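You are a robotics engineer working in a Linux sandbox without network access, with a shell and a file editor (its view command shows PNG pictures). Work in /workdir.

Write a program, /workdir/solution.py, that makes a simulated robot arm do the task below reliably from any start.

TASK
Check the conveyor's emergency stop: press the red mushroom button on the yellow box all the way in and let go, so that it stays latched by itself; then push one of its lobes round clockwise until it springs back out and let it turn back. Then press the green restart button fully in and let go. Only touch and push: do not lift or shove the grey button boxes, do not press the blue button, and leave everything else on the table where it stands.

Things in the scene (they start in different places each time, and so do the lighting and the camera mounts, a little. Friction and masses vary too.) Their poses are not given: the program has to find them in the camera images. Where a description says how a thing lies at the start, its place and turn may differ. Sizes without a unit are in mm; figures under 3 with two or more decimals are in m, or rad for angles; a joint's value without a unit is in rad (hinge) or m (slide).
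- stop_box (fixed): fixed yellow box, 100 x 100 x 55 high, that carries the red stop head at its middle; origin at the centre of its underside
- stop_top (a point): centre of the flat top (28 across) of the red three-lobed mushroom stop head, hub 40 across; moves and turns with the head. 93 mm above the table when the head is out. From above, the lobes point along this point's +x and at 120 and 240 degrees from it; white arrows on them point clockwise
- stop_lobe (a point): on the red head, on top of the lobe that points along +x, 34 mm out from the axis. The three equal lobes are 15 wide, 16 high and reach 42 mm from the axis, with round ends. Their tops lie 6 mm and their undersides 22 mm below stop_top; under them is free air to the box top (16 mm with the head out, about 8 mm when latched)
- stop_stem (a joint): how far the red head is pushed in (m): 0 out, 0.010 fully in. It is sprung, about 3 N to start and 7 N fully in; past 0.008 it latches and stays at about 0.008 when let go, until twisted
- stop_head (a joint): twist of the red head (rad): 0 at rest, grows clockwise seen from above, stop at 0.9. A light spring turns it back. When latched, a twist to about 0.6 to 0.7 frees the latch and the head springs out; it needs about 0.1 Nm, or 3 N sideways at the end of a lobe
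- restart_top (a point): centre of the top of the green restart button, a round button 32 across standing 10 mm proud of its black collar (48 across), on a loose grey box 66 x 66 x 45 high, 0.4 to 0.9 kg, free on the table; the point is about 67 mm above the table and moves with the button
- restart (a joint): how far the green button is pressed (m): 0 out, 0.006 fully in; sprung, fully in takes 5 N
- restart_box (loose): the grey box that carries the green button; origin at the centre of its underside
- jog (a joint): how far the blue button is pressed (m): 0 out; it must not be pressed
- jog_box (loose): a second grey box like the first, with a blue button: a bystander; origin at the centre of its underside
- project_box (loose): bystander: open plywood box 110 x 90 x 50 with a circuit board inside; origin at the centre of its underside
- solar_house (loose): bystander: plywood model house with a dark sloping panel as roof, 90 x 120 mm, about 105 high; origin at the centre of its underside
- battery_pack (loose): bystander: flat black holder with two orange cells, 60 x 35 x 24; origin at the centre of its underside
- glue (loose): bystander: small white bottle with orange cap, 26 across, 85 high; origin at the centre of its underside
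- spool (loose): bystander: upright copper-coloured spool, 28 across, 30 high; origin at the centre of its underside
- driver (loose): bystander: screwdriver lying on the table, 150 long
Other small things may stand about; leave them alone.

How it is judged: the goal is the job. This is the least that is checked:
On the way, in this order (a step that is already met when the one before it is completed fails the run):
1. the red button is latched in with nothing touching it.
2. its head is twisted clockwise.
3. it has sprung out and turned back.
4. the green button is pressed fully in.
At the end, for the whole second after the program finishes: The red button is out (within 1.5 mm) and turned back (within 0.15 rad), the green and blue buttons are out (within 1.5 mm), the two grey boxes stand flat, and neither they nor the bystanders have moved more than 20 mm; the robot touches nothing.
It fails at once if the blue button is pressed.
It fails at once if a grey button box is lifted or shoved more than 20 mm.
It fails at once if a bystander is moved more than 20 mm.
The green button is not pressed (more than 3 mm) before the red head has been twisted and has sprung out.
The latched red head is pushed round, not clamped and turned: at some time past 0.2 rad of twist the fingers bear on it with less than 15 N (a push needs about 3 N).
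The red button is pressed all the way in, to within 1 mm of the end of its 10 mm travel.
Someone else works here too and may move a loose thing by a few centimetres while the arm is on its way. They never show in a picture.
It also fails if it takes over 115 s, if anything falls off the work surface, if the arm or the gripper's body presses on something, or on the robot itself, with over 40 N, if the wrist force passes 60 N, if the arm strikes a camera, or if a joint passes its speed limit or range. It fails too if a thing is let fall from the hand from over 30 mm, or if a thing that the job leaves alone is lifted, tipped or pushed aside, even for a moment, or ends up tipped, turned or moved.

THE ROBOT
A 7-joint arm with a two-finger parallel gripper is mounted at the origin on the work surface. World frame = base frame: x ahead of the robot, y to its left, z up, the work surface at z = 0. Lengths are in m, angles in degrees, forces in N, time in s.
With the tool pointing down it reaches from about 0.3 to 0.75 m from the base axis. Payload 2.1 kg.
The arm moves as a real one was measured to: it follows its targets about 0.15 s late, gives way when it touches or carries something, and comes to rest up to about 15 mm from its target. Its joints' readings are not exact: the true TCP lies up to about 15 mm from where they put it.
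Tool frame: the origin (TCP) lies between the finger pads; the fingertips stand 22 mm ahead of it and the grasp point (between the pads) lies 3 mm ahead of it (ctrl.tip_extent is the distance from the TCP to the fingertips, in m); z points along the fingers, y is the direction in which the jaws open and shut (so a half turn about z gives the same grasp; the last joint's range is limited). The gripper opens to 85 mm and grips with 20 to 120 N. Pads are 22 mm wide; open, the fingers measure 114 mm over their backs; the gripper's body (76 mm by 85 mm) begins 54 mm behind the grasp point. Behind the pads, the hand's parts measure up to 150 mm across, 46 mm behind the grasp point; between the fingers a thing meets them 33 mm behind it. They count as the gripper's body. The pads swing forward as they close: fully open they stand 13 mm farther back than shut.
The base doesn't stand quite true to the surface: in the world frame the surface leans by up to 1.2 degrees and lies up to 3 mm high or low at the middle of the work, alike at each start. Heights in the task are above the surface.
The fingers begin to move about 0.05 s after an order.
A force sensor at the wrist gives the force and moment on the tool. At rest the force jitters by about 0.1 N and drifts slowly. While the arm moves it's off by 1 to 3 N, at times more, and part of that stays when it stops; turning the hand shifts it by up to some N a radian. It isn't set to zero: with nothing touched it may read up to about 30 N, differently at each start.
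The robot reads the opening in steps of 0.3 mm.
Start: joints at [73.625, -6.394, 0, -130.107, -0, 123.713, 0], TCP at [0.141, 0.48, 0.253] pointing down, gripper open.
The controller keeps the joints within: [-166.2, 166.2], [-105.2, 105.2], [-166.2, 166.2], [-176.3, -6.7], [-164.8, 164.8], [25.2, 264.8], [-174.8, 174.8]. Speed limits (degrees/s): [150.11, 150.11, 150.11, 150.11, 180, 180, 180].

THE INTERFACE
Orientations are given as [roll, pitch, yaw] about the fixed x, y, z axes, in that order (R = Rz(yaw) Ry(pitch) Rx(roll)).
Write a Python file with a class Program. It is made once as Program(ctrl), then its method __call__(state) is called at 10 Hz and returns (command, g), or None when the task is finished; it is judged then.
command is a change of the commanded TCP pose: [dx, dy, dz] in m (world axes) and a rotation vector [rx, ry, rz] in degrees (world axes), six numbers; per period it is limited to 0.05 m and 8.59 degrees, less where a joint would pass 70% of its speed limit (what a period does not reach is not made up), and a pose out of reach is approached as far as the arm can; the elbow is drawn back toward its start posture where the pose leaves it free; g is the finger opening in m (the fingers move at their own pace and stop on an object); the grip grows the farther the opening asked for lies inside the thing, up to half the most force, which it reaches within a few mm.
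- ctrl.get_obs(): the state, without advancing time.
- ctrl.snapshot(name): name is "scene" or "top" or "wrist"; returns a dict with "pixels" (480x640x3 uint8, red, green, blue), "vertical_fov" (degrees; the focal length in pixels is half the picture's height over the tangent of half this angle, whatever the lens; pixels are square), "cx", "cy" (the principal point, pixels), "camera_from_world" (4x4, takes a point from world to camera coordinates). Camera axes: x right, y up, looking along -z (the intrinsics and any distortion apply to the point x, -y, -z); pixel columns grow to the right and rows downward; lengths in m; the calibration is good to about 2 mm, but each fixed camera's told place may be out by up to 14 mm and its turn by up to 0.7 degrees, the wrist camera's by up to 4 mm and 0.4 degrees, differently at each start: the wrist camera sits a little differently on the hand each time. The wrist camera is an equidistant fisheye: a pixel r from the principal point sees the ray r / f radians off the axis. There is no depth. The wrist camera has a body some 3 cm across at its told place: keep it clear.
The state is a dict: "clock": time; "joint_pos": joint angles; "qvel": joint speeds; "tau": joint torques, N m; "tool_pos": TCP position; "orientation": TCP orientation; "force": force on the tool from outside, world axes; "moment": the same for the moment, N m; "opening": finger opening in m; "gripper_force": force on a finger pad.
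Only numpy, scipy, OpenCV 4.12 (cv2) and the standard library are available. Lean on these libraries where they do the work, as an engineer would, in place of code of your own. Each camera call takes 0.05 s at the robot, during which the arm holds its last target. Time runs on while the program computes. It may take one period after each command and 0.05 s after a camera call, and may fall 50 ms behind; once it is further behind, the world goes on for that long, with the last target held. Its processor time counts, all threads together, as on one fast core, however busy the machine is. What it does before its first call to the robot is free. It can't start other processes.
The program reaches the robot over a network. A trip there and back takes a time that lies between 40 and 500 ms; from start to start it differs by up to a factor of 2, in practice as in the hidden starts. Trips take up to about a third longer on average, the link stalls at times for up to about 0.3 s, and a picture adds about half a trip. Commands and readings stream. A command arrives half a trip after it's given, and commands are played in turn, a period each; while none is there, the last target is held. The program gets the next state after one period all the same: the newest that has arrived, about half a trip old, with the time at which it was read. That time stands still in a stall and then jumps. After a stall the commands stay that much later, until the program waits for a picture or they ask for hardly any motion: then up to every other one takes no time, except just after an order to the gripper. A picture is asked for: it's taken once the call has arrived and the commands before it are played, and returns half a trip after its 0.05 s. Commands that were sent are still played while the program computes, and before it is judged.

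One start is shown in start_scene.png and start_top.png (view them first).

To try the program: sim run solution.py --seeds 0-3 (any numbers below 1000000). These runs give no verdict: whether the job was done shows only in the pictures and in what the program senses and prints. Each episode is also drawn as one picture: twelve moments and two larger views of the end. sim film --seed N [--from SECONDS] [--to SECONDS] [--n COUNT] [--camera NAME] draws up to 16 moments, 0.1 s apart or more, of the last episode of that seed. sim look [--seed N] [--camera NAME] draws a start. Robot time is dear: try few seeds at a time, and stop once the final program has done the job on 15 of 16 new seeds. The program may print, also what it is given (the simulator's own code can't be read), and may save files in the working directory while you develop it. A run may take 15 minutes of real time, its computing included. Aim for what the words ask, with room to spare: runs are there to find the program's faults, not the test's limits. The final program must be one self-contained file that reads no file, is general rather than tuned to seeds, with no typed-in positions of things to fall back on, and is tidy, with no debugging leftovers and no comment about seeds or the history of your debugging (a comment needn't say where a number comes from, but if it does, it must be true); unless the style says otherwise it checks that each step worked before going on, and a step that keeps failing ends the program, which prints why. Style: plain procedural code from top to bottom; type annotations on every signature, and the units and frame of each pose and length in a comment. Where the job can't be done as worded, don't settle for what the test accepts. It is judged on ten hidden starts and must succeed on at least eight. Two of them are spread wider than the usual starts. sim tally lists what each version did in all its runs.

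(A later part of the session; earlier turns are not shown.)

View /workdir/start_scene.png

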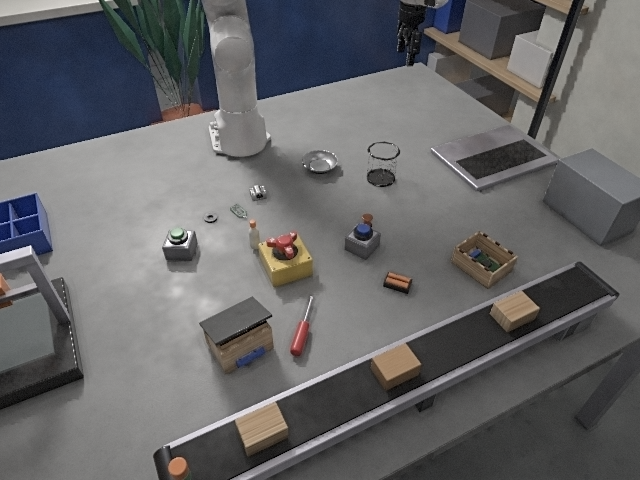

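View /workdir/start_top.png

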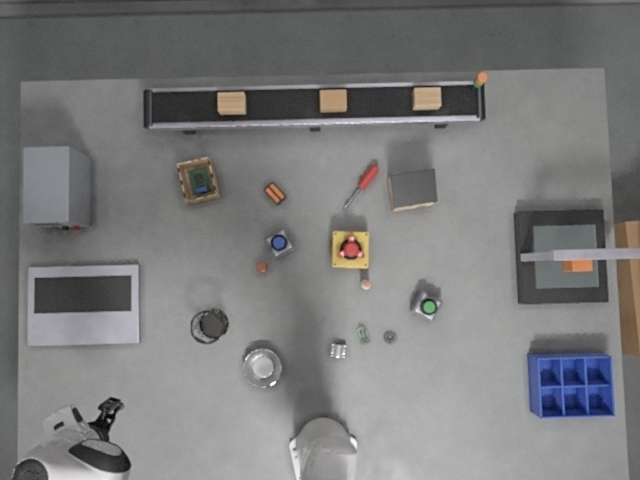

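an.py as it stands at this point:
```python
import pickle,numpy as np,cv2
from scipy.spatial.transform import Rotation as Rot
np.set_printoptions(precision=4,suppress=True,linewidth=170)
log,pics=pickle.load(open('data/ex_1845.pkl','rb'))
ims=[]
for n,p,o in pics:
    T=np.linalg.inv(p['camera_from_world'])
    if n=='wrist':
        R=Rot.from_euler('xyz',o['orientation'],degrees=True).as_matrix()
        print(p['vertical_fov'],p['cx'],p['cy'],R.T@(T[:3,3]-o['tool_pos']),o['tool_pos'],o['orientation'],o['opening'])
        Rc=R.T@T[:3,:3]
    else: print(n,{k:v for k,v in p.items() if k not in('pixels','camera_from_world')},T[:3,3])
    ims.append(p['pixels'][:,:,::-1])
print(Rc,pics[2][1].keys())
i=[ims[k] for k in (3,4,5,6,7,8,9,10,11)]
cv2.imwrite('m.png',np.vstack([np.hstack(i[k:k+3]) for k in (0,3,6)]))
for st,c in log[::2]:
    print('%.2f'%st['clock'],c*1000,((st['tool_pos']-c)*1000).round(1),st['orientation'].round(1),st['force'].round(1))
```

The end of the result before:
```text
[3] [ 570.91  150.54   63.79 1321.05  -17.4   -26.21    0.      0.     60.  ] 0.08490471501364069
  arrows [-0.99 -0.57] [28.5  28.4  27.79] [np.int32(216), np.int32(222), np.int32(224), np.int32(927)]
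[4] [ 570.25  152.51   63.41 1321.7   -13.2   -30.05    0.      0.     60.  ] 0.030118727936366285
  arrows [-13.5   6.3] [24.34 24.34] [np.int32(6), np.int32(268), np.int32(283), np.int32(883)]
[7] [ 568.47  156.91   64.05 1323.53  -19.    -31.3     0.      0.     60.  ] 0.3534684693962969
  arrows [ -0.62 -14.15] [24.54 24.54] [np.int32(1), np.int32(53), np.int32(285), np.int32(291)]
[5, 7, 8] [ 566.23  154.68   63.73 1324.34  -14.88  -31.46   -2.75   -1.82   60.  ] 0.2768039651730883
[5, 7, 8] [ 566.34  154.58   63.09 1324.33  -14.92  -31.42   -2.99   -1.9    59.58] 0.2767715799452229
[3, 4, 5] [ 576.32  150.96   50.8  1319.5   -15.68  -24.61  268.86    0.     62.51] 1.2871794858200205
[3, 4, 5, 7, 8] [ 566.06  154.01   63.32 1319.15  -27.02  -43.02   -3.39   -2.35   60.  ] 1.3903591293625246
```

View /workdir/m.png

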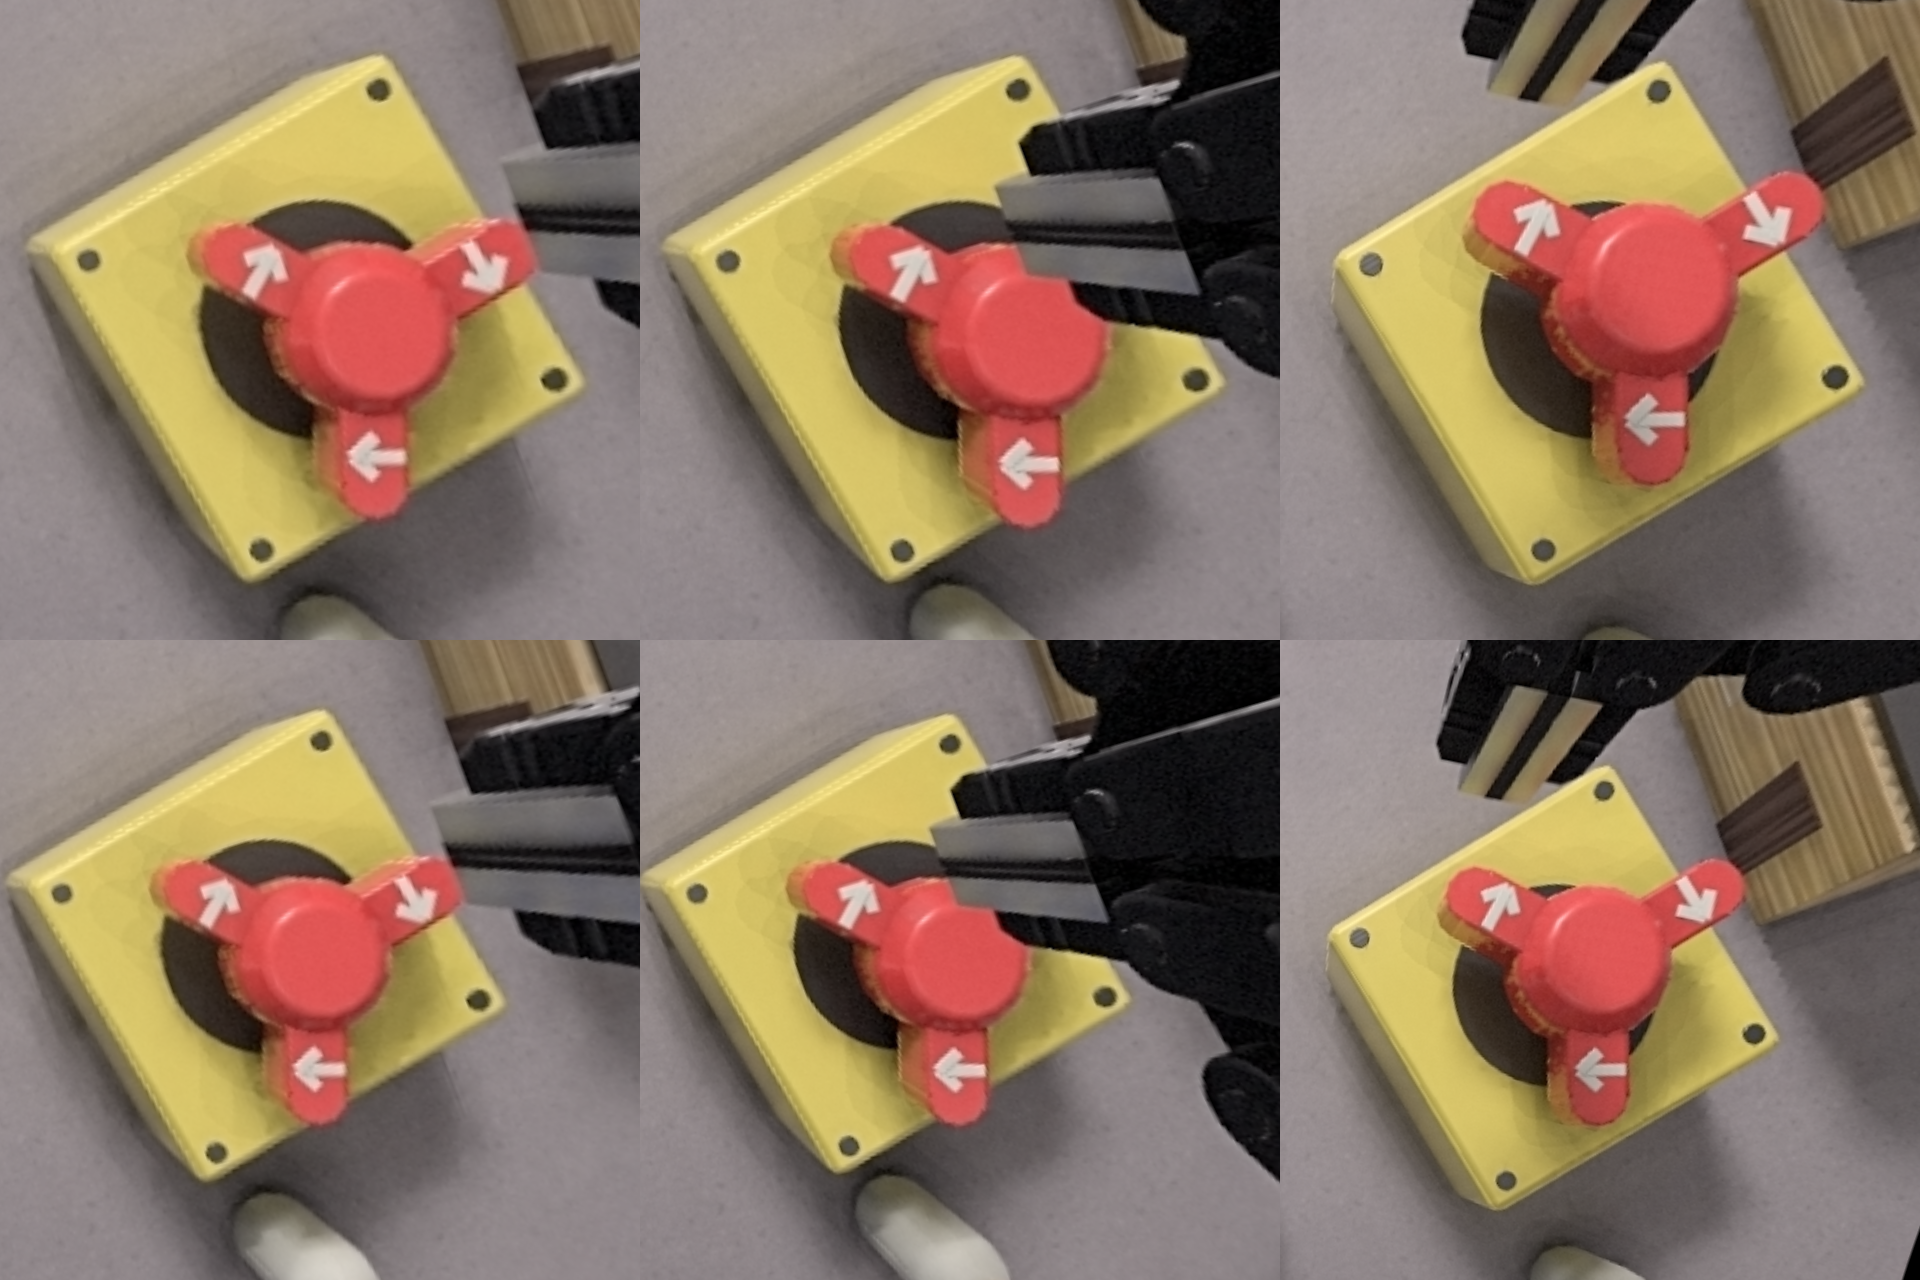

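```bash
cd /workdir; cat > solution.py <<'E'
"""Check the emergency stop: latch it, push a lobe round to free it, press restart.

The gripper stays shut and serves as one finger. The top camera finds the buttons
roughly; the wrist camera measures them from close by and checks each step.

Units are m, rad, N and s. "World" is the base frame as the joint readings give it.
"Tip" is the point between the ends of the shut fingers. A yaw is the direction of an
x axis about world z, counter-clockwise from above; a twist counts clockwise.
"""
from dataclasses import dataclass
from typing import Any, Generator, NamedTuple, Optional, TypeVar

import cv2
import numpy as np
from scipy.optimize import least_squares
from scipy.spatial.distance import cdist
from scipy.spatial.transform import Rotation

Result = TypeVar("Result")
Command = tuple[np.ndarray, float]  # pose change (m and degrees, world), opening (m)
Steps = Generator[Command, None, Result]  # gives one command a period, then a result

UP = np.array([0.0, 0.0, 1.0])  # world

# The things.
STOP_HEIGHT = 0.093  # m, top of the red head above the table when it is out
STOP_TRAVEL = 0.010  # m
BOX_DEPTH = 0.038  # m, top of the yellow box below the top of the head when it is out
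LOBE_DEPTH = 0.006  # m, tops of the lobes below the top of the head
LOBE_PITCH = 2 * np.pi / 3  # rad
SCREW_RADIUS = 0.0594  # m, head's axis to the box's screws, measured in wrist pictures
ARROW_RADIUS = 0.0283  # m, head's axis to the white arrows, measured in wrist pictures
GREEN_HEIGHT = 0.067  # m, top of the green button above the table
GREEN_RADIUS = 0.016  # m
GREEN_TRAVEL = 0.006  # m

# Moving.
PERIOD = 0.1  # s
REACH = (0.25, 0.80)  # m from the base axis within which buttons are sought
MOVE_SPEED = 0.22  # m/s, mean
TURN_SPEED = 0.9  # rad/s, mean
CREEP = 0.0012  # m a period, near things
TRIM_GAIN = 0.07  # share of the tip's distance from its path corrected in a period
TRAVEL_HEIGHT = 0.225  # m, world z of the tip between the boxes
HOVER = 0.020  # m, tip above a button before and after touching it
STOP_VIEW = np.array([0.050, 0.0, 0.025])  # m, tip from the head's top, turned with the yaw
GREEN_VIEW_RISE = 0.070  # m, tip above the green button for the close look

# Pressing.
TOUCH_FORCE = 2.0  # N
STOP_FORCE = 7.0  # N, holds the red button fully in
GREEN_FORCE = 5.0  # N, holds the green button fully in
FORCE_MARGIN = 5.0  # N, pressed beyond that to cover the sensor's error
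PRESS_GAIN = 0.00012  # m a period for each N still missing
DEPTH_TOLERANCE = 0.009  # m, between where a button should bottom out and where it does

# Twisting.
PUSH_PLACE = np.array([0.035, 0.0215, -0.028])  # m, tip from the head's top, x along the lobe
ENTRY_TWIST = -0.42  # rad, the finger goes down this far short of the lobe
FULL_TWIST = 0.78  # rad, past the release and short of the end stop
LOBE_YAWS = (-1.85, 2.35)  # rad from the arm's bearing: lobes the last joint can follow
SIDE_FORCE_LIMIT = 11.0  # N
ENTRY_FORCE_LIMIT = 6.0  # N
LATCHED_STEM = 0.004  # m, halfway between out and latched
REST_TWIST = 0.10  # rad, the head counts as turned back within this

ATTEMPTS = 3


class StepFailed(Exception):
    """A step of the job could not be done; the message says why."""


@dataclass
class Arm:
    ctrl: Any
    state: dict[str, Any]
    target: np.ndarray  # m, world: commanded tip position
    yaw: float  # rad, world: commanded yaw of the tool
    mount_error: np.ndarray  # m, tool frame: true minus told place of the wrist camera


class Picture(NamedTuple):
    pixels: np.ndarray
    focal: float  # pixels
    principal: np.ndarray  # pixels
    fisheye: bool
    rotation: np.ndarray  # takes world axes to camera axes
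    eye: np.ndarray  # m, world: place of the camera


class Stop(NamedTuple):
    top: np.ndarray  # m, world: where the centre of the head's top is when it is out
    lobe_yaw: float  # rad, world: direction of one lobe
    stem: float  # m, how far the head is in


# ---------------------------------------------------------------- geometry

def turned(vector: np.ndarray, yaw: float) -> np.ndarray:
    """The vector (m) turned about world z by yaw (rad)."""
    return Rotation.from_euler("z", yaw).apply(vector)


def wrapped(angle: float, period: float) -> float:
    """The angle (rad) brought to within half a period (rad) of zero."""
    return (angle + period / 2) % period - period / 2


def bearing(point: np.ndarray) -> float:
    """Direction (rad, world) of a point (m, world) from the base axis."""
    return float(np.arctan2(point[1], point[0]))


def ring(count: int, radius: float, yaw: float, height: float) -> np.ndarray:
    """Points (m) evenly spaced round the z axis at radius and height (m), from yaw (rad)."""
    angles = yaw + np.arange(count) * 2 * np.pi / count
    return np.c_[radius * np.cos(angles), radius * np.sin(angles), np.full(count, height)]


def ring_yaw(offsets: np.ndarray, count: int) -> float:
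    """Yaw (rad) of the ring of count points that best suits these offsets (m) from its axis."""
    return float(np.angle(np.exp(1j * count * np.arctan2(offsets[:, 1], offsets[:, 0])).sum()) / count)


def tool_rotation(state: dict[str, Any]) -> Rotation:
    """Takes tool axes to world axes."""
    return Rotation.from_euler("xyz", state["orientation"], degrees=True)


def tip_position(arm: Arm) -> np.ndarray:
    """Where the tip is read to be (m, world)."""
    return arm.state["tool_pos"] + tool_rotation(arm.state).apply([0.0, 0.0, arm.ctrl.tip_extent])


# ---------------------------------------------------------------- seeing

def take_picture(arm: Arm, name: str) -> Picture:
    """Take a picture once all commands so far are played, and refresh the arm's state."""
    shot = arm.ctrl.snapshot(name)
    arm.state = arm.ctrl.get_obs()
    camera_from_world = np.asarray(shot["camera_from_world"])
    eye = np.linalg.inv(camera_from_world)[:3, 3]  # m, world
    if name == "wrist":
        eye = eye + tool_rotation(arm.state).apply(arm.mount_error)
    focal = len(shot["pixels"]) / 2 / np.tan(np.radians(shot["vertical_fov"]) / 2)
    return Picture(shot["pixels"], focal, np.array([shot["cx"], shot["cy"]]), name == "wrist",
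                   camera_from_world[:3, :3], eye)


def plan_view(picture: Picture, centre: np.ndarray, half: float, cell: float) -> tuple[np.ndarray, np.ndarray]:
    """Redraw the picture on the level square reaching half (m) each way from centre (m, world).

    Returns the colour and the place (m, world) of each of its cells, which are cell (m) wide.
    """
    x, y = np.meshgrid(*[np.arange(-half, half, cell)] * 2)
    places = centre + np.dstack([x, y, np.zeros_like(x)])
    rays = (places - picture.eye) @ picture.rotation.T * [1, -1, -1]
    off_axis = np.hypot(rays[..., 0], rays[..., 1]) + 1e-12
    scale = np.arctan2(off_axis, rays[..., 2]) / off_axis if picture.fisheye else 1 / rays[..., 2]
    source = picture.principal + picture.focal * scale[..., None] * rays[..., :2]
    colours = cv2.remap(picture.pixels, source.astype(np.float32), None, cv2.INTER_LINEAR)
    return colours, places


def tints(colours: np.ndarray) -> tuple[np.ndarray, np.ndarray, np.ndarray]:
    """How red, how yellow and how green each cell is, from 0 to 1, whatever its brightness."""
    r, g, b = cv2.split(colours.astype(np.float32))
    brightness = np.maximum(np.maximum(r, g), np.maximum(b, 60))
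    red = r - g - np.abs(g - b)
    yellow = np.minimum(r, g) - b - np.abs(r - g) / 2
    green = g - np.maximum(r, b)
    return tuple(np.maximum(tint / brightness, 0) for tint in (red, yellow, green))


def disc(diameter: float, cell: float) -> np.ndarray:
    """A round kernel of this diameter (m) for cells of this width (m)."""
    size = int(diameter / cell) | 1
    return cv2.getStructuringElement(cv2.MORPH_ELLIPSE, (size, size))


def blobs(mask: np.ndarray, cell: float, least: float, most: float) -> list[np.ndarray]:
    """Masks of the connected patches with an area from least to most (m^2); cell is in m."""
    count, labels, stats, _ = cv2.connectedComponentsWithStats(mask.astype(np.uint8))
    return [labels == i for i in range(1, count) if least < stats[i, cv2.CC_STAT_AREA] * cell ** 2 < most]


def surround(blob: np.ndarray, width: float, cell: float) -> np.ndarray:
    """Mask of the band of this width (m) round a blob; cell is in m."""
    distance = cv2.distanceTransform((~blob).astype(np.uint8), cv2.DIST_L2, 3) * cell  # m
    return ~blob & (distance <= width)


def find_red_head(picture: Picture, centre: np.ndarray, half: float) -> Optional[np.ndarray]:
    """Rough place (m, world) of the red patch on yellow within half (m) of centre (m, world)."""
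    cell = 0.002  # m
    colours, places = plan_view(picture, centre, half, cell)
    red, yellow, _ = tints(colours)
    patches = blobs(red > 0.25, cell, 7e-4, 45e-4)
    scores = [np.mean(yellow[surround(patch, 0.025, cell)] > 0.15) for patch in patches]
    if not patches or max(scores) < 0.2:
        return None
    return places[patches[np.argmax(scores)]].mean(axis=0)


def find_green_button(picture: Picture, centre: np.ndarray, half: float, cell: float) -> Optional[tuple[np.ndarray, float]]:
    """Find the green disc in a dark collar within half (m) of centre (m, world), in cells (m).

    Returns its middle (m, world) and its radius (m) as they appear at the height of centre.
    """
    colours, places = plan_view(picture, centre, half, cell)
    green = tints(colours)[2]
    best, best_score = None, 0.15
    for patch in blobs(green > 0.16, cell, 4e-4, 20e-4):
        face = patch & (colours[..., 1] > 0.65 * np.percentile(colours[patch, 1], 80))
        hull = cv2.convexHull(places[face][:, :2].astype(np.float32) * 1000)  # mm, world
        radius = np.sqrt(cv2.contourArea(hull) / np.pi) / 1000  # m
        roundness = radius * 1000 / cv2.minEnclosingCircle(hull)[1]
        contrast = 1 - np.median(colours[surround(face, 0.007, cell), 1]) / np.median(colours[face, 1])
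        if roundness > 0.85 and abs(radius / GREEN_RADIUS - 1) < 0.25 and contrast > best_score:
            best, best_score = (places[face].mean(axis=0), float(radius)), contrast
    return best


def find_marks(tint: np.ndarray, places: np.ndarray, cell: float, areas: tuple[float, float], radius: float) -> np.ndarray:
    """Places (m, world) of the colourless marks on a tinted surface in a plan view.

    Only marks with an area within areas (m^2), about radius (m) from the view's middle, count.
    """
    ground = cv2.morphologyEx(tint, cv2.MORPH_CLOSE, disc(0.011, cell))
    patches = blobs((ground > 0.15) & (tint < 0.55 * ground), cell, *areas)
    marks = np.reshape([places[patch].mean(axis=0) for patch in patches], (-1, 3))
    return marks[np.abs(np.linalg.norm(marks - places.mean(axis=(0, 1)), axis=1) - radius) < 0.011]


def mark_misses(model: np.ndarray, marks: np.ndarray, eye: np.ndarray) -> np.ndarray:
    """Level offset (m) from each mark to the nearest model point seen from eye (all m, world)."""
    rays = model - eye
    seen = eye + rays * ((marks[0, 2] - eye[2]) / rays[:, 2:])
    return (seen[cdist(marks, seen).argmin(axis=1)] - marks)[:, :2]


def stop_misfit(pose: np.ndarray, screws: np.ndarray, arrows: np.ndarray, eye: np.ndarray) -> np.ndarray:
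    """Misses (m) of the screws and arrows seen from eye (all m, world), then a pull towards level.

    The pose holds: top (3, m, world), lean (2, rad, world), screw yaw, lobe yaw (rad), stem (m).
    """
    lean = Rotation.from_rotvec([*pose[3:5], 0.0])
    screw_model = pose[:3] + lean.apply(ring(4, SCREW_RADIUS, pose[5], -BOX_DEPTH))
    arrow_model = pose[:3] + lean.apply(ring(3, ARROW_RADIUS, pose[6], -LOBE_DEPTH - pose[7]))
    return np.r_[mark_misses(screw_model, screws, eye).ravel(), mark_misses(arrow_model, arrows, eye).ravel(),
                 0.004 * pose[3:5]]


def fit_stop(picture: Picture, guess: np.ndarray) -> Optional[Stop]:
    """Measure the stop by its screws and arrows, given a guess (m, world) at the head's top."""
    cell = 0.0005  # m
    colours, places = plan_view(picture, guess - BOX_DEPTH * UP, 0.085, cell)
    screws = find_marks(tints(colours)[1], places, cell, (12e-6, 45e-6), SCREW_RADIUS)
    colours, places = plan_view(picture, guess - LOBE_DEPTH * UP, 0.055, cell)
    arrows = find_marks(tints(colours)[0], places, cell, (25e-6, 95e-6), ARROW_RADIUS)
    if len(screws) < 3 or len(arrows) < 2:
        return None
    start = np.r_[guess, 0.0, 0.0, ring_yaw(screws - guess, 4), ring_yaw(arrows - guess, 3), 0.0]
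    fit = least_squares(stop_misfit, start, args=(screws, arrows, picture.eye), loss="soft_l1",
                        f_scale=0.0003, x_scale="jac", max_nfev=40)
    agrees = np.linalg.norm(fit.fun[:-2].reshape(-1, 2), axis=1) < 0.001
    if agrees[:len(screws)].sum() < 3 or agrees[len(screws):].sum() < 2:
        return None
    return Stop(fit.x[:3], float(fit.x[6]), float(fit.x[7]))


def choose_lobe(overview: Picture, head: np.ndarray, lobe_yaw: float) -> float:
    """Yaw (rad, world) of the lobe within the wrist's range that has the barest table beside it.

    head (m, world) is where the overview shows the red head; lobe_yaw (rad, world) is any lobe's.
    """
    colours, places = plan_view(overview, head, 0.2, 0.004)
    clutter = np.linalg.norm(colours - np.median(colours, axis=(0, 1)), axis=2)
    low, high = bearing(head) + np.array(LOBE_YAWS)
    yaws = np.arange(low + (lobe_yaw - low) % LOBE_PITCH, high, LOBE_PITCH)
    beside = np.array([0.100, 0.040, 0.0])  # m from the head, x along the lobe: off the box, by the hand's path
    scores = [clutter[np.linalg.norm(places - head - turned(beside, yaw), axis=2) < 0.045].mean() for yaw in yaws]
    return float(yaws[np.argmin(scores)])


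# ---------------------------------------------------------------- moving

def command(arm: Arm, target: np.ndarray, yaw: float) -> Command:
    """The command that sets the tip's target (m, world) and the yaw (rad, world), fingers shut."""
    change = np.r_[target - arm.target, 0.0, 0.0, np.degrees(yaw - arm.yaw)]
    arm.target, arm.yaw = target, yaw
    return change, 0.0


def move(arm: Arm, goal: np.ndarray, yaw: float) -> Steps[None]:
    """Swing the tip smoothly round the base to goal (m, world) and turn to yaw (rad, world)."""
    start = np.array([np.hypot(*arm.target[:2]), bearing(arm.target), arm.target[2], arm.yaw])
    end = np.array([np.hypot(*goal[:2]), bearing(goal), goal[2], yaw])
    duration = 0.4 + max(np.linalg.norm(goal - arm.target) / MOVE_SPEED, abs(yaw - arm.yaw) / TURN_SPEED)
    for phase in np.linspace(0, 1, int(duration / PERIOD) + 2)[1:]:
        radius, direction, height, turn = start + (end - start) * phase ** 2 * (3 - 2 * phase)
        yield command(arm, turned(np.array([radius, 0.0, height]), direction), turn)


def rest_and_look(arm: Arm) -> Steps[Picture]:
    """Let the arm come to rest, then take a wrist picture."""
    for _ in range(5):
        yield command(arm, arm.target, arm.yaw)
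    return take_picture(arm, "wrist")


def creep(arm: Arm, path: np.ndarray, yaws: np.ndarray, zero: np.ndarray, limit: float) -> Steps[bool]:
    """Follow tip places (m, world) and yaws (rad, world), one a period, steering back onto the path.

    Gives up and returns False if the force strays from zero (N, world) by more than limit (N).
    """
    strides = np.diff(path, axis=0)  # m, world
    for stride, yaw in zip(strides, yaws[1:]):
        if np.linalg.norm(arm.state["force"] - zero) > limit:
            return False
        # Readings come late, so only the error across the path is corrected.
        tip = tip_position(arm)
        nearest = np.linalg.norm(path[:-1] - tip, axis=1).argmin()
        along = strides[nearest] / np.linalg.norm(strides[nearest])
        error = path[nearest] - tip
        yield command(arm, arm.target + stride + TRIM_GAIN * (error - along * (error @ along)), yaw)
    return True


def press(arm: Arm, top: np.ndarray, travel: float, spring: float) -> Steps[Optional[np.ndarray]]:
    """From rest above a button's top (m, world), press it through its travel (m) and let go.

    spring (N) is what holds it fully in. Returns the tip's place (m, world) at the bottom,
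    or None if the tip did not meet a firm end there.
    """
    zero = arm.state["force"][2]  # N, world z
    bottom = top[2] - travel  # m, world z
    firm = spring + FORCE_MARGIN  # N
    for _ in range(120):
        load, tip = arm.state["force"][2] - zero, tip_position(arm)
        if load > firm or tip[2] < bottom - DEPTH_TOLERANCE:
            break
        stride = -min(CREEP, PRESS_GAIN * (firm + TOUCH_FORCE - load)) * UP  # m, world
        if load < TOUCH_FORCE:
            stride[:2] = TRIM_GAIN * (top - tip)[:2]
        yield command(arm, arm.target + stride, arm.yaw)
    yield from rest_and_look(arm)
    load, tip = arm.state["force"][2] - zero, tip_position(arm)
    yield from move(arm, np.r_[arm.target[:2], top[2] + HOVER], arm.yaw)
    return tip if load > spring + FORCE_MARGIN / 2 and abs(tip[2] - bottom) < DEPTH_TOLERANCE else None


def sweep(arm: Arm, stop: Stop, start: float, end: float, zero: np.ndarray, limit: float) -> Steps[bool]:
    """Creep round the head's axis from one twist to another (rad), the finger square to the lobe."""
    count = int(abs(end - start) * np.hypot(*PUSH_PLACE[:2]) / CREEP) + 2
    yaws = stop.lobe_yaw - np.linspace(start, end, count)  # rad, world
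    path = np.array([stop.top + turned(PUSH_PLACE, yaw) for yaw in yaws])  # m, world
    return (yield from creep(arm, path, yaws, zero, limit))


# ---------------------------------------------------------------- the job

def survey(arm: Arm) -> tuple[Picture, np.ndarray, np.ndarray]:
    """A top picture and the rough places (m, world) of the red and the green button's tops."""
    for _ in range(ATTEMPTS):
        overview = take_picture(arm, "top")
        below = overview.eye * [1, 1, 0]  # m, world: the table under the camera
        red = find_red_head(overview, below + STOP_HEIGHT * UP, 0.55)
        green = find_green_button(overview, below + GREEN_HEIGHT * UP, 0.55, 0.002)
        if red is not None and green is not None:
            return overview, red, green[0]
    raise StepFailed(f"the top camera does not show the {'red' if red is None else 'green'} button")


def view_stop(arm: Arm, top: np.ndarray, yaw: float) -> Steps[Stop]:
    """Measure the stop, whose top is near top (m, world), from close by at this yaw (rad, world)."""
    for attempt in range(ATTEMPTS):
        yield from move(arm, top + turned(STOP_VIEW, yaw) + 0.020 * attempt * UP, yaw)
        stop = fit_stop((yield from rest_and_look(arm)), top)
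        if stop is not None:
            return stop
    raise StepFailed("the wrist camera cannot make out the stop's screws and arrows")


def approach_stop(arm: Arm, rough: np.ndarray) -> Steps[Stop]:
    """Travel to the rough place (m, world) of the stop and measure it from the travel height."""
    for _ in range(ATTEMPTS):
        yaw = bearing(rough)
        yield from move(arm, np.r_[(rough + turned(STOP_VIEW, yaw))[:2], TRAVEL_HEIGHT], yaw)
        picture = yield from rest_and_look(arm)
        head = find_red_head(picture, rough, 0.14)  # m, world
        if head is not None:
            return fit_stop(picture, head) or (yield from view_stop(arm, head, yaw))
    raise StepFailed("the wrist camera does not show the red head where the top camera did")


def calibrate(arm: Arm, top: np.ndarray, lobe_yaw: float) -> Steps[Stop]:
    """View the stop from two sides; the difference between the two gives the camera's mount error.

    top (m, world) and lobe_yaw (rad, world) are first estimates; the stop returned keeps that lobe.
    """
    last_yaw = lobe_yaw - ENTRY_TWIST
    first_yaw = last_yaw - np.copysign(np.pi / 2, last_yaw - bearing(top))
    first = yield from view_stop(arm, top, first_yaw)
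    first_axes = tool_rotation(arm.state).as_matrix()
    last = yield from view_stop(arm, first.top, last_yaw)
    last_axes = tool_rotation(arm.state).as_matrix()
    arm.mount_error[:2] = np.linalg.solve((last_axes - first_axes)[:2, :2], (first.top - last.top)[:2])
    if np.linalg.norm(arm.mount_error) > 0.012:
        raise StepFailed("two views of the stop disagree about its place")
    return Stop(last.top + last_axes @ arm.mount_error, lobe_yaw + wrapped(last.lobe_yaw - lobe_yaw, LOBE_PITCH),
                last.stem)


def latch(arm: Arm, stop: Stop) -> Steps[Stop]:
    """Press the red head fully in and see that it stays. Returns the stop with its height as felt."""
    yaw = stop.lobe_yaw - ENTRY_TWIST
    for _ in range(ATTEMPTS):
        yield from move(arm, stop.top + HOVER * UP, yaw)
        yield from rest_and_look(arm)
        bottom = yield from press(arm, stop.top, STOP_TRAVEL, STOP_FORCE)  # m, world
        seen = yield from view_stop(arm, stop.top, yaw)
        if bottom is not None and seen.stem - stop.stem > LATCHED_STEM:
            return stop._replace(top=np.r_[stop.top[:2], bottom[2] + STOP_TRAVEL])
    raise StepFailed("the red button does not go fully in and stay latched")


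def push_lobe(arm: Arm, stop: Stop, zero: np.ndarray) -> Steps[None]:
    """From beside the lobe, push it round until the head is seen out, then lead it back.

    zero (N, world) is the force read with nothing touched.
    """
    twist, advance = ENTRY_TWIST, FULL_TWIST - ENTRY_TWIST  # rad, as commanded
    for _ in range(4):
        free = yield from sweep(arm, stop, twist, twist + advance, zero, SIDE_FORCE_LIMIT)
        twist = stop.lobe_yaw - arm.yaw
        seen = fit_stop((yield from rest_and_look(arm)), stop.top)
        advance = 0.12 if seen is None else FULL_TWIST - wrapped(stop.lobe_yaw - seen.lobe_yaw, LOBE_PITCH)
        if not free or advance < 0.02 or (seen is not None and seen.stem - stop.stem < LATCHED_STEM):
            break
        advance = min(advance, 0.25)
    yield from sweep(arm, stop, twist, ENTRY_TWIST, zero, np.inf)


def release(arm: Arm, stop: Stop) -> Steps[None]:
    """Twist the latched head free and see that it has sprung out and turned back."""
    yaw = stop.lobe_yaw - ENTRY_TWIST
    for _ in range(ATTEMPTS):
        beside = stop.top + turned(PUSH_PLACE, yaw)  # m, world: tip between two lobes
        above = np.r_[beside[:2], stop.top[2] + HOVER / 2]  # m, world
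        yield from move(arm, above, yaw)
        yield from rest_and_look(arm)
        zero = arm.state["force"]  # N, world
        path = np.linspace(above, beside, int((above[2] - beside[2]) / CREEP))
        if (yield from creep(arm, path, np.full(len(path), yaw), zero, ENTRY_FORCE_LIMIT)):
            yield from push_lobe(arm, stop, zero)
        yield from move(arm, np.r_[arm.target[:2], stop.top[2] + HOVER], yaw)
        seen = yield from view_stop(arm, stop.top, yaw)
        twist = wrapped(stop.lobe_yaw - seen.lobe_yaw, LOBE_PITCH)
        if seen.stem - stop.stem < LATCHED_STEM and abs(twist) < REST_TWIST:
            return
        stop = stop._replace(top=np.r_[seen.top[:2], stop.top[2]])
    raise StepFailed("the red head does not spring out and turn back")


def view_green(arm: Arm, guess: np.ndarray, yaw: float) -> Steps[np.ndarray]:
    """Bring the wrist camera straight over the green button and return its top (m, world).

    guess (m, world) is where it was last seen; the tool keeps this yaw (rad, world).
    """
    for _ in range(2 * ATTEMPTS):
        picture = yield from rest_and_look(arm)
        found = find_green_button(picture, guess, 0.13, 0.0006)
        height = TRAVEL_HEIGHT  # m, world z of the tip for the next look
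        if found is not None:
            guess = picture.eye + (found[0] - picture.eye) * GREEN_RADIUS / found[1]
            height = guess[2] + GREEN_VIEW_RISE
            if np.linalg.norm((guess - picture.eye)[:2]) < 0.025 and abs(arm.target[2] - height) < 0.025:
                return guess
        camera = guess - turned(np.array([0.012, 0.0, 0.0]), yaw)  # m, world: where the camera should go
        yield from move(arm, np.r_[(tip_position(arm) + camera - picture.eye)[:2], height], yaw)
    raise StepFailed("the wrist camera cannot make out the green button")


def green_still_at(picture: Picture, top: np.ndarray) -> bool:
    """Whether the part of the green button that the fingers leave in view lies at top (m, world)."""
    cell = 0.001  # m
    colours, places = plan_view(picture, top, 2 * GREEN_RADIUS, cell)
    distances = np.linalg.norm(places[tints(colours)[2] > 0.16] - top, axis=1)  # m
    return len(distances) * cell ** 2 > 1e-4 and np.percentile(distances, 90) < 1.4 * GREEN_RADIUS


def restart(arm: Arm, top: np.ndarray) -> Steps[None]:
    """Find the green button again near top (m, world), as its box may have been moved, and press it."""
    yaw = bearing(top)
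    yield from move(arm, np.r_[(top + turned(STOP_VIEW, yaw))[:2], TRAVEL_HEIGHT], yaw)
    for _ in range(ATTEMPTS):
        top = yield from view_green(arm, top, yaw)
        yield from move(arm, top + GREEN_VIEW_RISE * UP, yaw)
        yield from move(arm, top + HOVER * UP, yaw)
        if green_still_at((yield from rest_and_look(arm)), top):
            bottom = yield from press(arm, top, GREEN_TRAVEL, GREEN_FORCE)
            if green_still_at((yield from rest_and_look(arm)), top) and bottom is not None:
                return
        yield from withdraw(arm)
    raise StepFailed("the green button could not be pressed fully in")


def withdraw(arm: Arm) -> Steps[None]:
    """Lift the tip straight up to the travel height."""
    yield from move(arm, np.r_[arm.target[:2], TRAVEL_HEIGHT], arm.yaw)


def job(arm: Arm) -> Steps[None]:
    """The whole check, step by step."""
    arm.target, arm.yaw = tip_position(arm), float(np.radians(arm.state["orientation"][2]))
    try:
        overview, red, green = survey(arm)  # m, world
        stop = yield from approach_stop(arm, red)
        stop = yield from calibrate(arm, stop.top, choose_lobe(overview, red, stop.lobe_yaw))
        stop = yield from latch(arm, stop)
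        yield from release(arm, stop)
        yield from withdraw(arm)
        yield from restart(arm, green)
        print("Done: the stop latched and sprang out again, and restart was pressed.")
    except StepFailed as reason:
        print(f"Stopped: {reason}.")
    yield from withdraw(arm)


class Program:
    """Hands the job's commands to the robot, one a period."""

    def __init__(self, ctrl: Any) -> None:
        self.arm = Arm(ctrl, {}, np.zeros(3), 0.0, np.zeros(3))
        self.commands = job(self.arm)

    def __call__(self, state: dict[str, Any]) -> Optional[Command]:
        self.arm.state = state
        return next(self.commands, None)
E
cat > tail.py <<'E'

import pickle
np.set_printoptions(precision=1,suppress=True,linewidth=170)
LOG=[];PICS=[];A=[]
def now(): return '%.1f'%A[0].state['clock']
_tp=take_picture
def take_picture(arm,name):
    p=_tp(arm,name); PICS.append([tuple(p),dict(arm.state),None]); return p
_fs=fit_stop
def fit_stop(p,g):
    r=_fs(p,g); PICS[-1][2]=('stop',g.copy())
    print(now(),'fit',None if r is None else '%s yaw %.2f stem %.1f'%(r.top*1e3,r.lobe_yaw,r.stem*1e3)); return r
_fg=find_green_button
def find_green_button(p,c,h,cell):
    r=_fg(p,c,h,cell); PICS[-1][2]=('green',c.copy()); print(now(),'green',None if r is None else '%s r %.2f'%(r[0]*1e3,r[1]*1e3)); return r
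_gs=green_still_at
def green_still_at(p,t):
    r=_gs(p,t); PICS[-1][2]=('still',t.copy())
    if not r: print(now(),'NOT STILL')
    return r
_pr=press
def press(arm,top,*a):
    i=len(LOG); z=arm.state['force'].copy(); r=yield from _pr(arm,top,*a)
    F=np.array([l[0]['force']-z for l in LOG[i:]])
    print(now(),'press',None if r is None else (r-top)*1e3,'Fz %.1f Fxy %.1f'%(F[:,2].max(),np.hypot(F[:,0],F[:,1]).max()),'mount',arm.mount_error*1e3); return r
_cr=creep
def creep(arm,path,yaws,zero,limit):
    i=len(LOG); r=yield from _cr(arm,path,yaws,zero,limit)
    if not r: print(now(),'CREEP GUARD')
    return r
_P=Program
class Program(_P):
    def __call__(s,st):
        A[:]=[s.arm]; r=_P.__call__(s,st)
        g=s.commands; names=[]; loc={}
        while g is not None and g.gi_frame is not None:
            names.append(g.gi_code.co_name); loc.update({k:(tuple(v) if k=='stop' else np.copy(v)) for k,v in g.gi_frame.f_locals.items() if k in('stop','top','zero') and v is not None}); g=g.gi_yieldfrom
        LOG.append((dict(s.arm.state),s.arm.target.copy(),s.arm.yaw,tip_position(s.arm),names,loc))
        if r is None:
            tag='%06d'%(int(PICS[0][0][0].sum())%1000000); print('tag',tag,'max q7 %.0f'%max(abs(l[0]['joint_pos'][6]) for l in LOG))
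            pickle.dump((LOG,PICS),open('data/r_%s.pkl'%tag,'wb'))
        return r
E
cat > off.py <<'E'
import pickle,time,cv2,numpy as np,solution as S
np.set_printoptions(precision=4,suppress=True)
log,pics=pickle.load(open('data/ex_1845.pkl','rb'))
def P(k):
    n,s,o=pics[k]; T=s['camera_from_world']
    return S.Picture(s['pixels'],240/np.tan(np.radians(s['vertical_fov'])/2),np.array([s['cx'],s['cy']]),n=='wrist',T[:3,:3],np.linalg.inv(T)[:3,3])
if __name__=='__main__':
  for i in range(1,7):
    p=P(0)._replace(pixels=cv2.imread(f'pics/look_{i}.png')[...,::-1].copy()); t=time.time()
    print(S.find_red_head(p,np.array([.43,0,.093]),.55),S.find_green_button(p,np.array([.43,0,.067]),.55,.002),time.time()-t)
  for k in (3,4,5,7):
    h=S.find_red_head(P(k),np.array([.55,.18,.093]),.14); t=time.time(); print(h,S.fit_stop(P(k),h),time.time()-t)
  print(S.find_green_button(P(9),np.array([.431,-.335,.067]),.13,.0006))
E
python3 off.py
```

```text
[0.5471 0.1799 0.093 ] (array([ 0.4303, -0.3349,  0.067 ]), 0.015180789096653192) 0.07253408432006836
[0.5755 0.0948 0.093 ] (array([0.4121, 0.3282, 0.067 ]), 0.015696236870863474) 0.04838299751281738
[0.3987 0.3183 0.093 ] (array([ 0.5441, -0.2816,  0.067 ]), 0.015180789096653192) 0.046000003814697266
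[0.648  0.0932 0.093 ] (array([0.5231, 0.3165, 0.067 ]), 0.015264426622640399) 0.04511833190917969
[ 0.5646 -0.2926  0.093 ] (array([0.6463, 0.0482, 0.067 ]), 0.015222667215103916) 0.043847084045410156
[ 0.4923 -0.2449  0.093 ] (array([ 0.6097, -0.0669,  0.067 ]), 0.015716503163191918) 0.042859792709350586
[0.5697 0.1512 0.093 ] None 0.01923537254333496
[0.5638 0.1494 0.093 ] None 0.016465425491333008
[0.5626 0.1475 0.093 ] None 0.034924983978271484
[0.5672 0.1564 0.093 ] Stop(top=array([0.568 , 0.1578, 0.1013]), lobe_yaw=0.5194604230068999, stem=0.000546492521698284) 0.02854776382446289
(array([ 0.4363, -0.3747,  0.067 ]), 0.01609987995277087)
```

```bash
cd /workdir; cat > dbg.py <<'E'
import cv2,numpy as np,solution as S
def panel(p,g):
    out=[]
    for d,ch in((S.BOX_DEPTH,1),(S.LOBE_DEPTH,0)):
        c,pl=S.plan_view(p,g-d*S.UP,.08,.0005); t=S.tints(c)[ch]
        gr=cv2.morphologyEx(t,cv2.MORPH_CLOSE,S.disc(.011,.0005)); m=(gr>.15)&(t<.55*gr)
        print([(round(b.sum()/4),round(1e3*np.linalg.norm((pl[b].mean(0)-g)[:2]))) for b in S.blobs(m,.0005,4e-6,1)])
        v=np.dstack([(np.clip(t*1.3,0,1)*255).astype('u1')]*3); v[m]=(255,0,255)
        out+=[c[...,::-1],v]
    return np.hstack(out)
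if __name__=='__main__':
    from off import P
    cv2.imwrite('m.png',np.vstack([panel(P(k),S.find_red_head(P(k),np.array([.55,.18,.093]),.14)) for k in (3,4,5,7)]))
E
python3 dbg.py
```

View /workdir/m.png

```text
[(9, 68), (4, 62), (6, 57)]
[(74, 30), (6, 20), (75, 25), (74, 33)]
[(41, 64), (10, 58), (5, 29), (17, 80), (6, 73), (9, 53), (5, 53), (7, 67)]
[(77, 28), (12, 20), (4, 14), (5, 14), (82, 23)]
[(17, 59), (12, 55), (4, 20), (13, 53), (10, 71)]
[(82, 26), (6, 14), (53, 11), (82, 25)]
[(13, 59), (12, 67), (16, 58), (114, 64), (107, 71), (10, 65)]
[(75, 27), (12, 17), (11, 28), (75, 28), (80, 35)]
```

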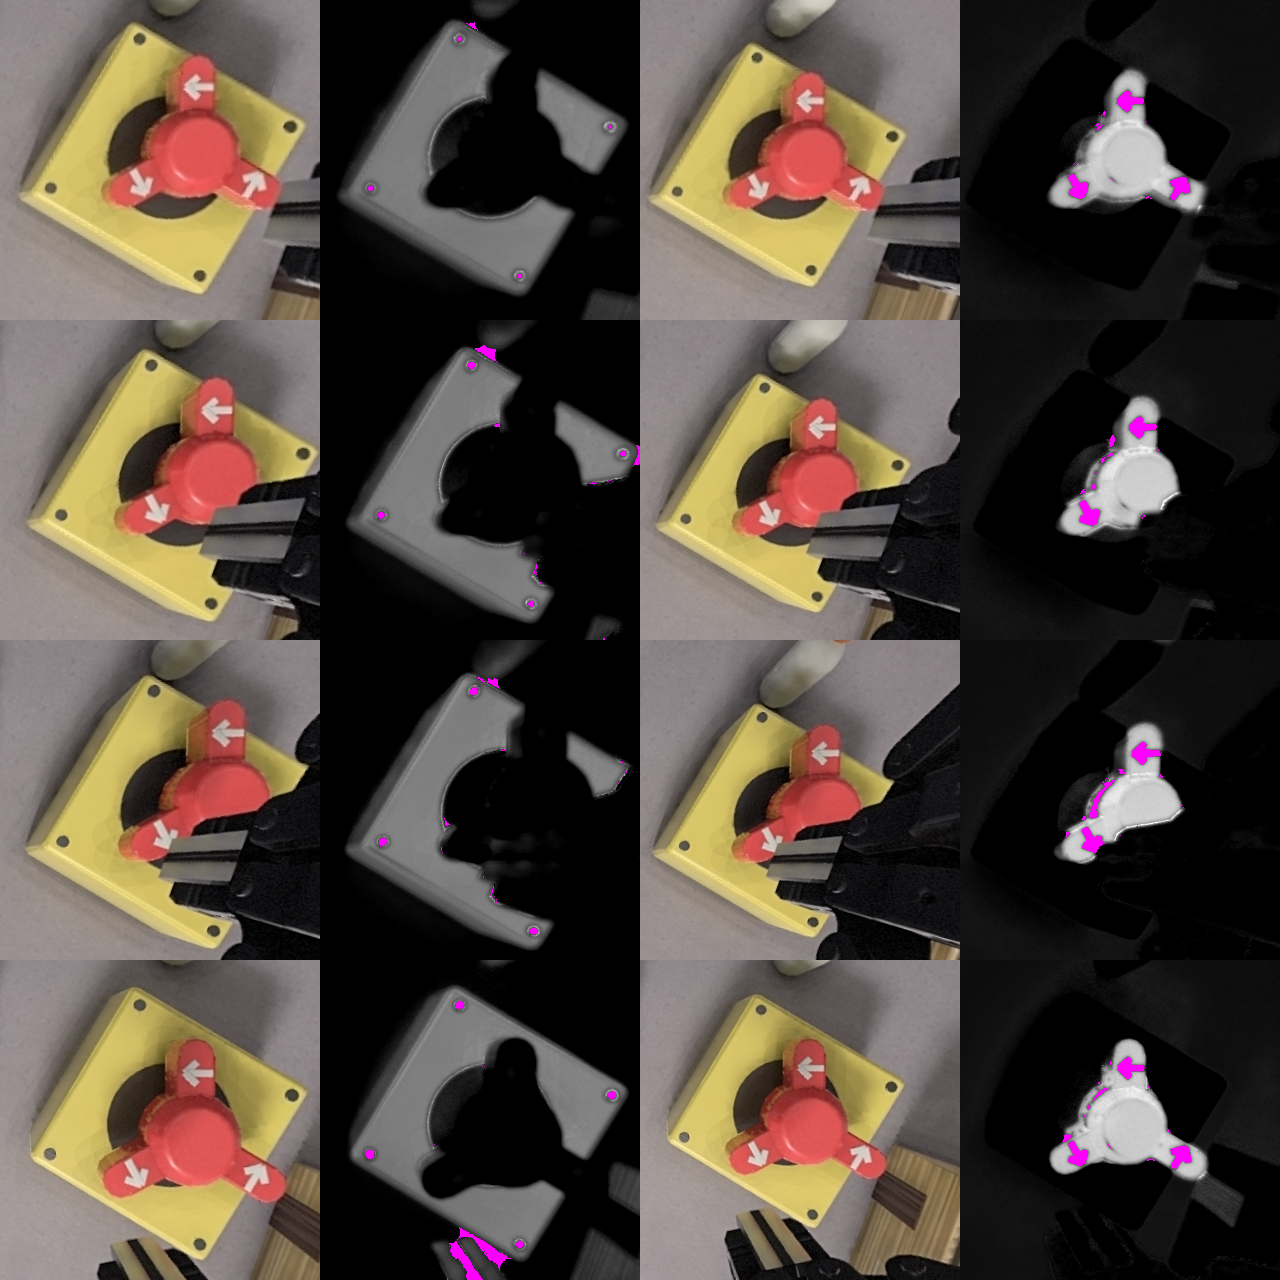

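```bash
cd /workdir; python3 - <<'E'
s=open('solution.py').read()
a=s.index('def find_marks'); b=s.index('def mark_misses')
s=s[:a]+'''def pick_marks(spots: np.ndarray, tint: np.ndarray, places: np.ndarray, area: float, radius: float) -> np.ndarray:
    """Places (m, world) of the spots in a fine plan view that lie on a tinted ground.

    Only those of about this area (m^2) and about this radius (m) from the view's middle count.
    """
    marks = np.reshape([places[spot].mean(axis=0) for spot in blobs(spots, FINE, 0.5 * area, 1.7 * area)
                        if np.mean(tint[surround(spot, 0.002, FINE)] > 0.15) > 0.7], (-1, 3))
    return marks[np.abs(np.linalg.norm(marks - places.mean(axis=(0, 1)), axis=1) - radius) < 0.011]


def find_screws(picture: Picture, top: np.ndarray) -> np.ndarray:
    """Where the dark screws appear (m, world) on the yellow box if the head's top is at top (m, world)."""
    colours, places = plan_view(picture, top - BOX_DEPTH * UP, 0.080, FINE)
    shade = colours[..., 1]
    spots = shade < 0.7 * cv2.morphologyEx(shade, cv2.MORPH_CLOSE, disc(0.009, FINE))
    return pick_marks(spots, tints(colours)[1], places, SCREW_AREA, SCREW_RADIUS)


def find_arrows(picture: Picture, top: np.ndarray) -> np.ndarray:
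    """Where the white arrows appear (m, world) on the lobes if the head's top is at top (m, world)."""
    colours, places = plan_view(picture, top - LOBE_DEPTH * UP, 0.055, FINE)
    shade = colours.min(axis=2)
    spots = 0.55 * shade > cv2.morphologyEx(cv2.blur(shade, (3, 3)), cv2.MORPH_OPEN, disc(0.009, FINE))
    return pick_marks(spots, tints(colours)[0], places, ARROW_AREA, ARROW_RADIUS)


'''+s[b:]
a=s.index('    cell = 0.0005  # m\n    colours, places = plan_view(picture, guess - BOX'); b=s.index('    if len(screws) < 3')
s=s[:a]+'    screws, arrows = find_screws(picture, guess), find_arrows(picture, guess)\n'+s[b:]
s=s.replace('''SCREW_RADIUS = 0.0594  # m, head's axis to the box's screws, measured in wrist pictures
ARROW_RADIUS = 0.0283  # m, head's axis to the white arrows, measured in wrist pictures
''','').replace('''# Moving.
''','''# The marks on the stop, as measured in wrist pictures.
SCREW_RADIUS = 0.0594  # m, from the head's axis to the four screws of the box
SCREW_AREA = 25e-6  # m^2
ARROW_RADIUS = 0.0283  # m, from the head's axis to the three white arrows
ARROW_AREA = 65e-6  # m^2

# Plan views.
COARSE = 0.002  # m, cell width for finding things
FINE = 0.0005  # m, cell width for measuring them

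# Moving.
''').replace('REACH = (0.25, 0.80)  # m from the base axis within which buttons are sought\n','')
s=s.replace('''    cell = 0.002  # m
    colours, places = plan_view(picture, centre, half, cell)
''','''    colours, places = plan_view(picture, centre, half, COARSE)
''').replace('red > 0.25, cell,','red > 0.25, COARSE,').replace('0.025, cell)','0.025, COARSE)').replace('0.55, 0.002)','0.55, COARSE)').replace('0.13, 0.0006)','0.13, FINE)')
open('solution.py','w').write(s)
E
cat > dbg.py <<'E'
import cv2,numpy as np,solution as S
def panel(p,g):
    out=[]; pm=S.pick_marks
    def spy(spots,tint,places,area,radius):
        r=pm(spots,tint,places,area,radius)
        c=S.plan_view(p,places[len(places)//2,len(places)//2],len(places)*S.FINE/2-1e-9,S.FINE)[0][...,::-1].copy(); v=c.copy(); v[spots]=(255,0,255)
        for m in r: cv2.circle(v,tuple(((m-places[0,0])[:2]/S.FINE).astype(int)),16,(0,255,0),1)
        print([round(b.sum()/4) for b in S.blobs(spots,S.FINE,1e-5,1) if abs(np.linalg.norm((places[b].mean(0)-g)[:2])-radius)<.011],len(r),end=' ')
        out.extend([cv2.resize(x,(320,320)) for x in (c,v)]); return r
    S.pick_marks=spy; S.find_screws(p,g); S.find_arrows(p,g); S.pick_marks=pm; print()
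    return np.hstack(out)
if __name__=='__main__':
    from off import P
    cv2.imwrite('m.png',np.vstack([panel(P(k),S.find_red_head(P(k),np.array([.55,.18,.093]),.14)) for k in (3,4,5,7)]))
E
python3 dbg.py; python3 off.py | tail -5
```

View /workdir/m.png

```text
[28, 34, 26, 32, 77, 37, 25, 40, 28] 4 [63, 62, 64] 3 
[94, 28, 10, 187, 1515, 27, 28] 3 [66, 27, 27, 64, 69] 2 
[71, 30, 250, 3198, 22, 29] 2 [69, 18, 22, 24, 60, 231, 51, 18] 2 
[28, 34, 29, 45, 32, 22, 30] 4 [67, 66, 70] 3 
[0.5697 0.1512 0.093 ] Stop(top=array([0.57  , 0.1513, 0.1018]), lobe_yaw=0.5160740150986367, stem=0.0007796073133145261) 0.03766512870788574
[0.5638 0.1494 0.093 ] Stop(top=array([0.5697, 0.1531, 0.1018]), lobe_yaw=0.5270113656566592, stem=0.0018991578181722425) 0.03745388984680176
[0.5626 0.1475 0.093 ] None 0.021036386489868164
[0.5672 0.1564 0.093 ] Stop(top=array([0.568 , 0.1577, 0.1013]), lobe_yaw=0.5186864082723728, stem=0.0004671354423265415) 0.04097294807434082
(array([ 0.4363, -0.3747,  0.067 ]), 0.01609987995277087)
```

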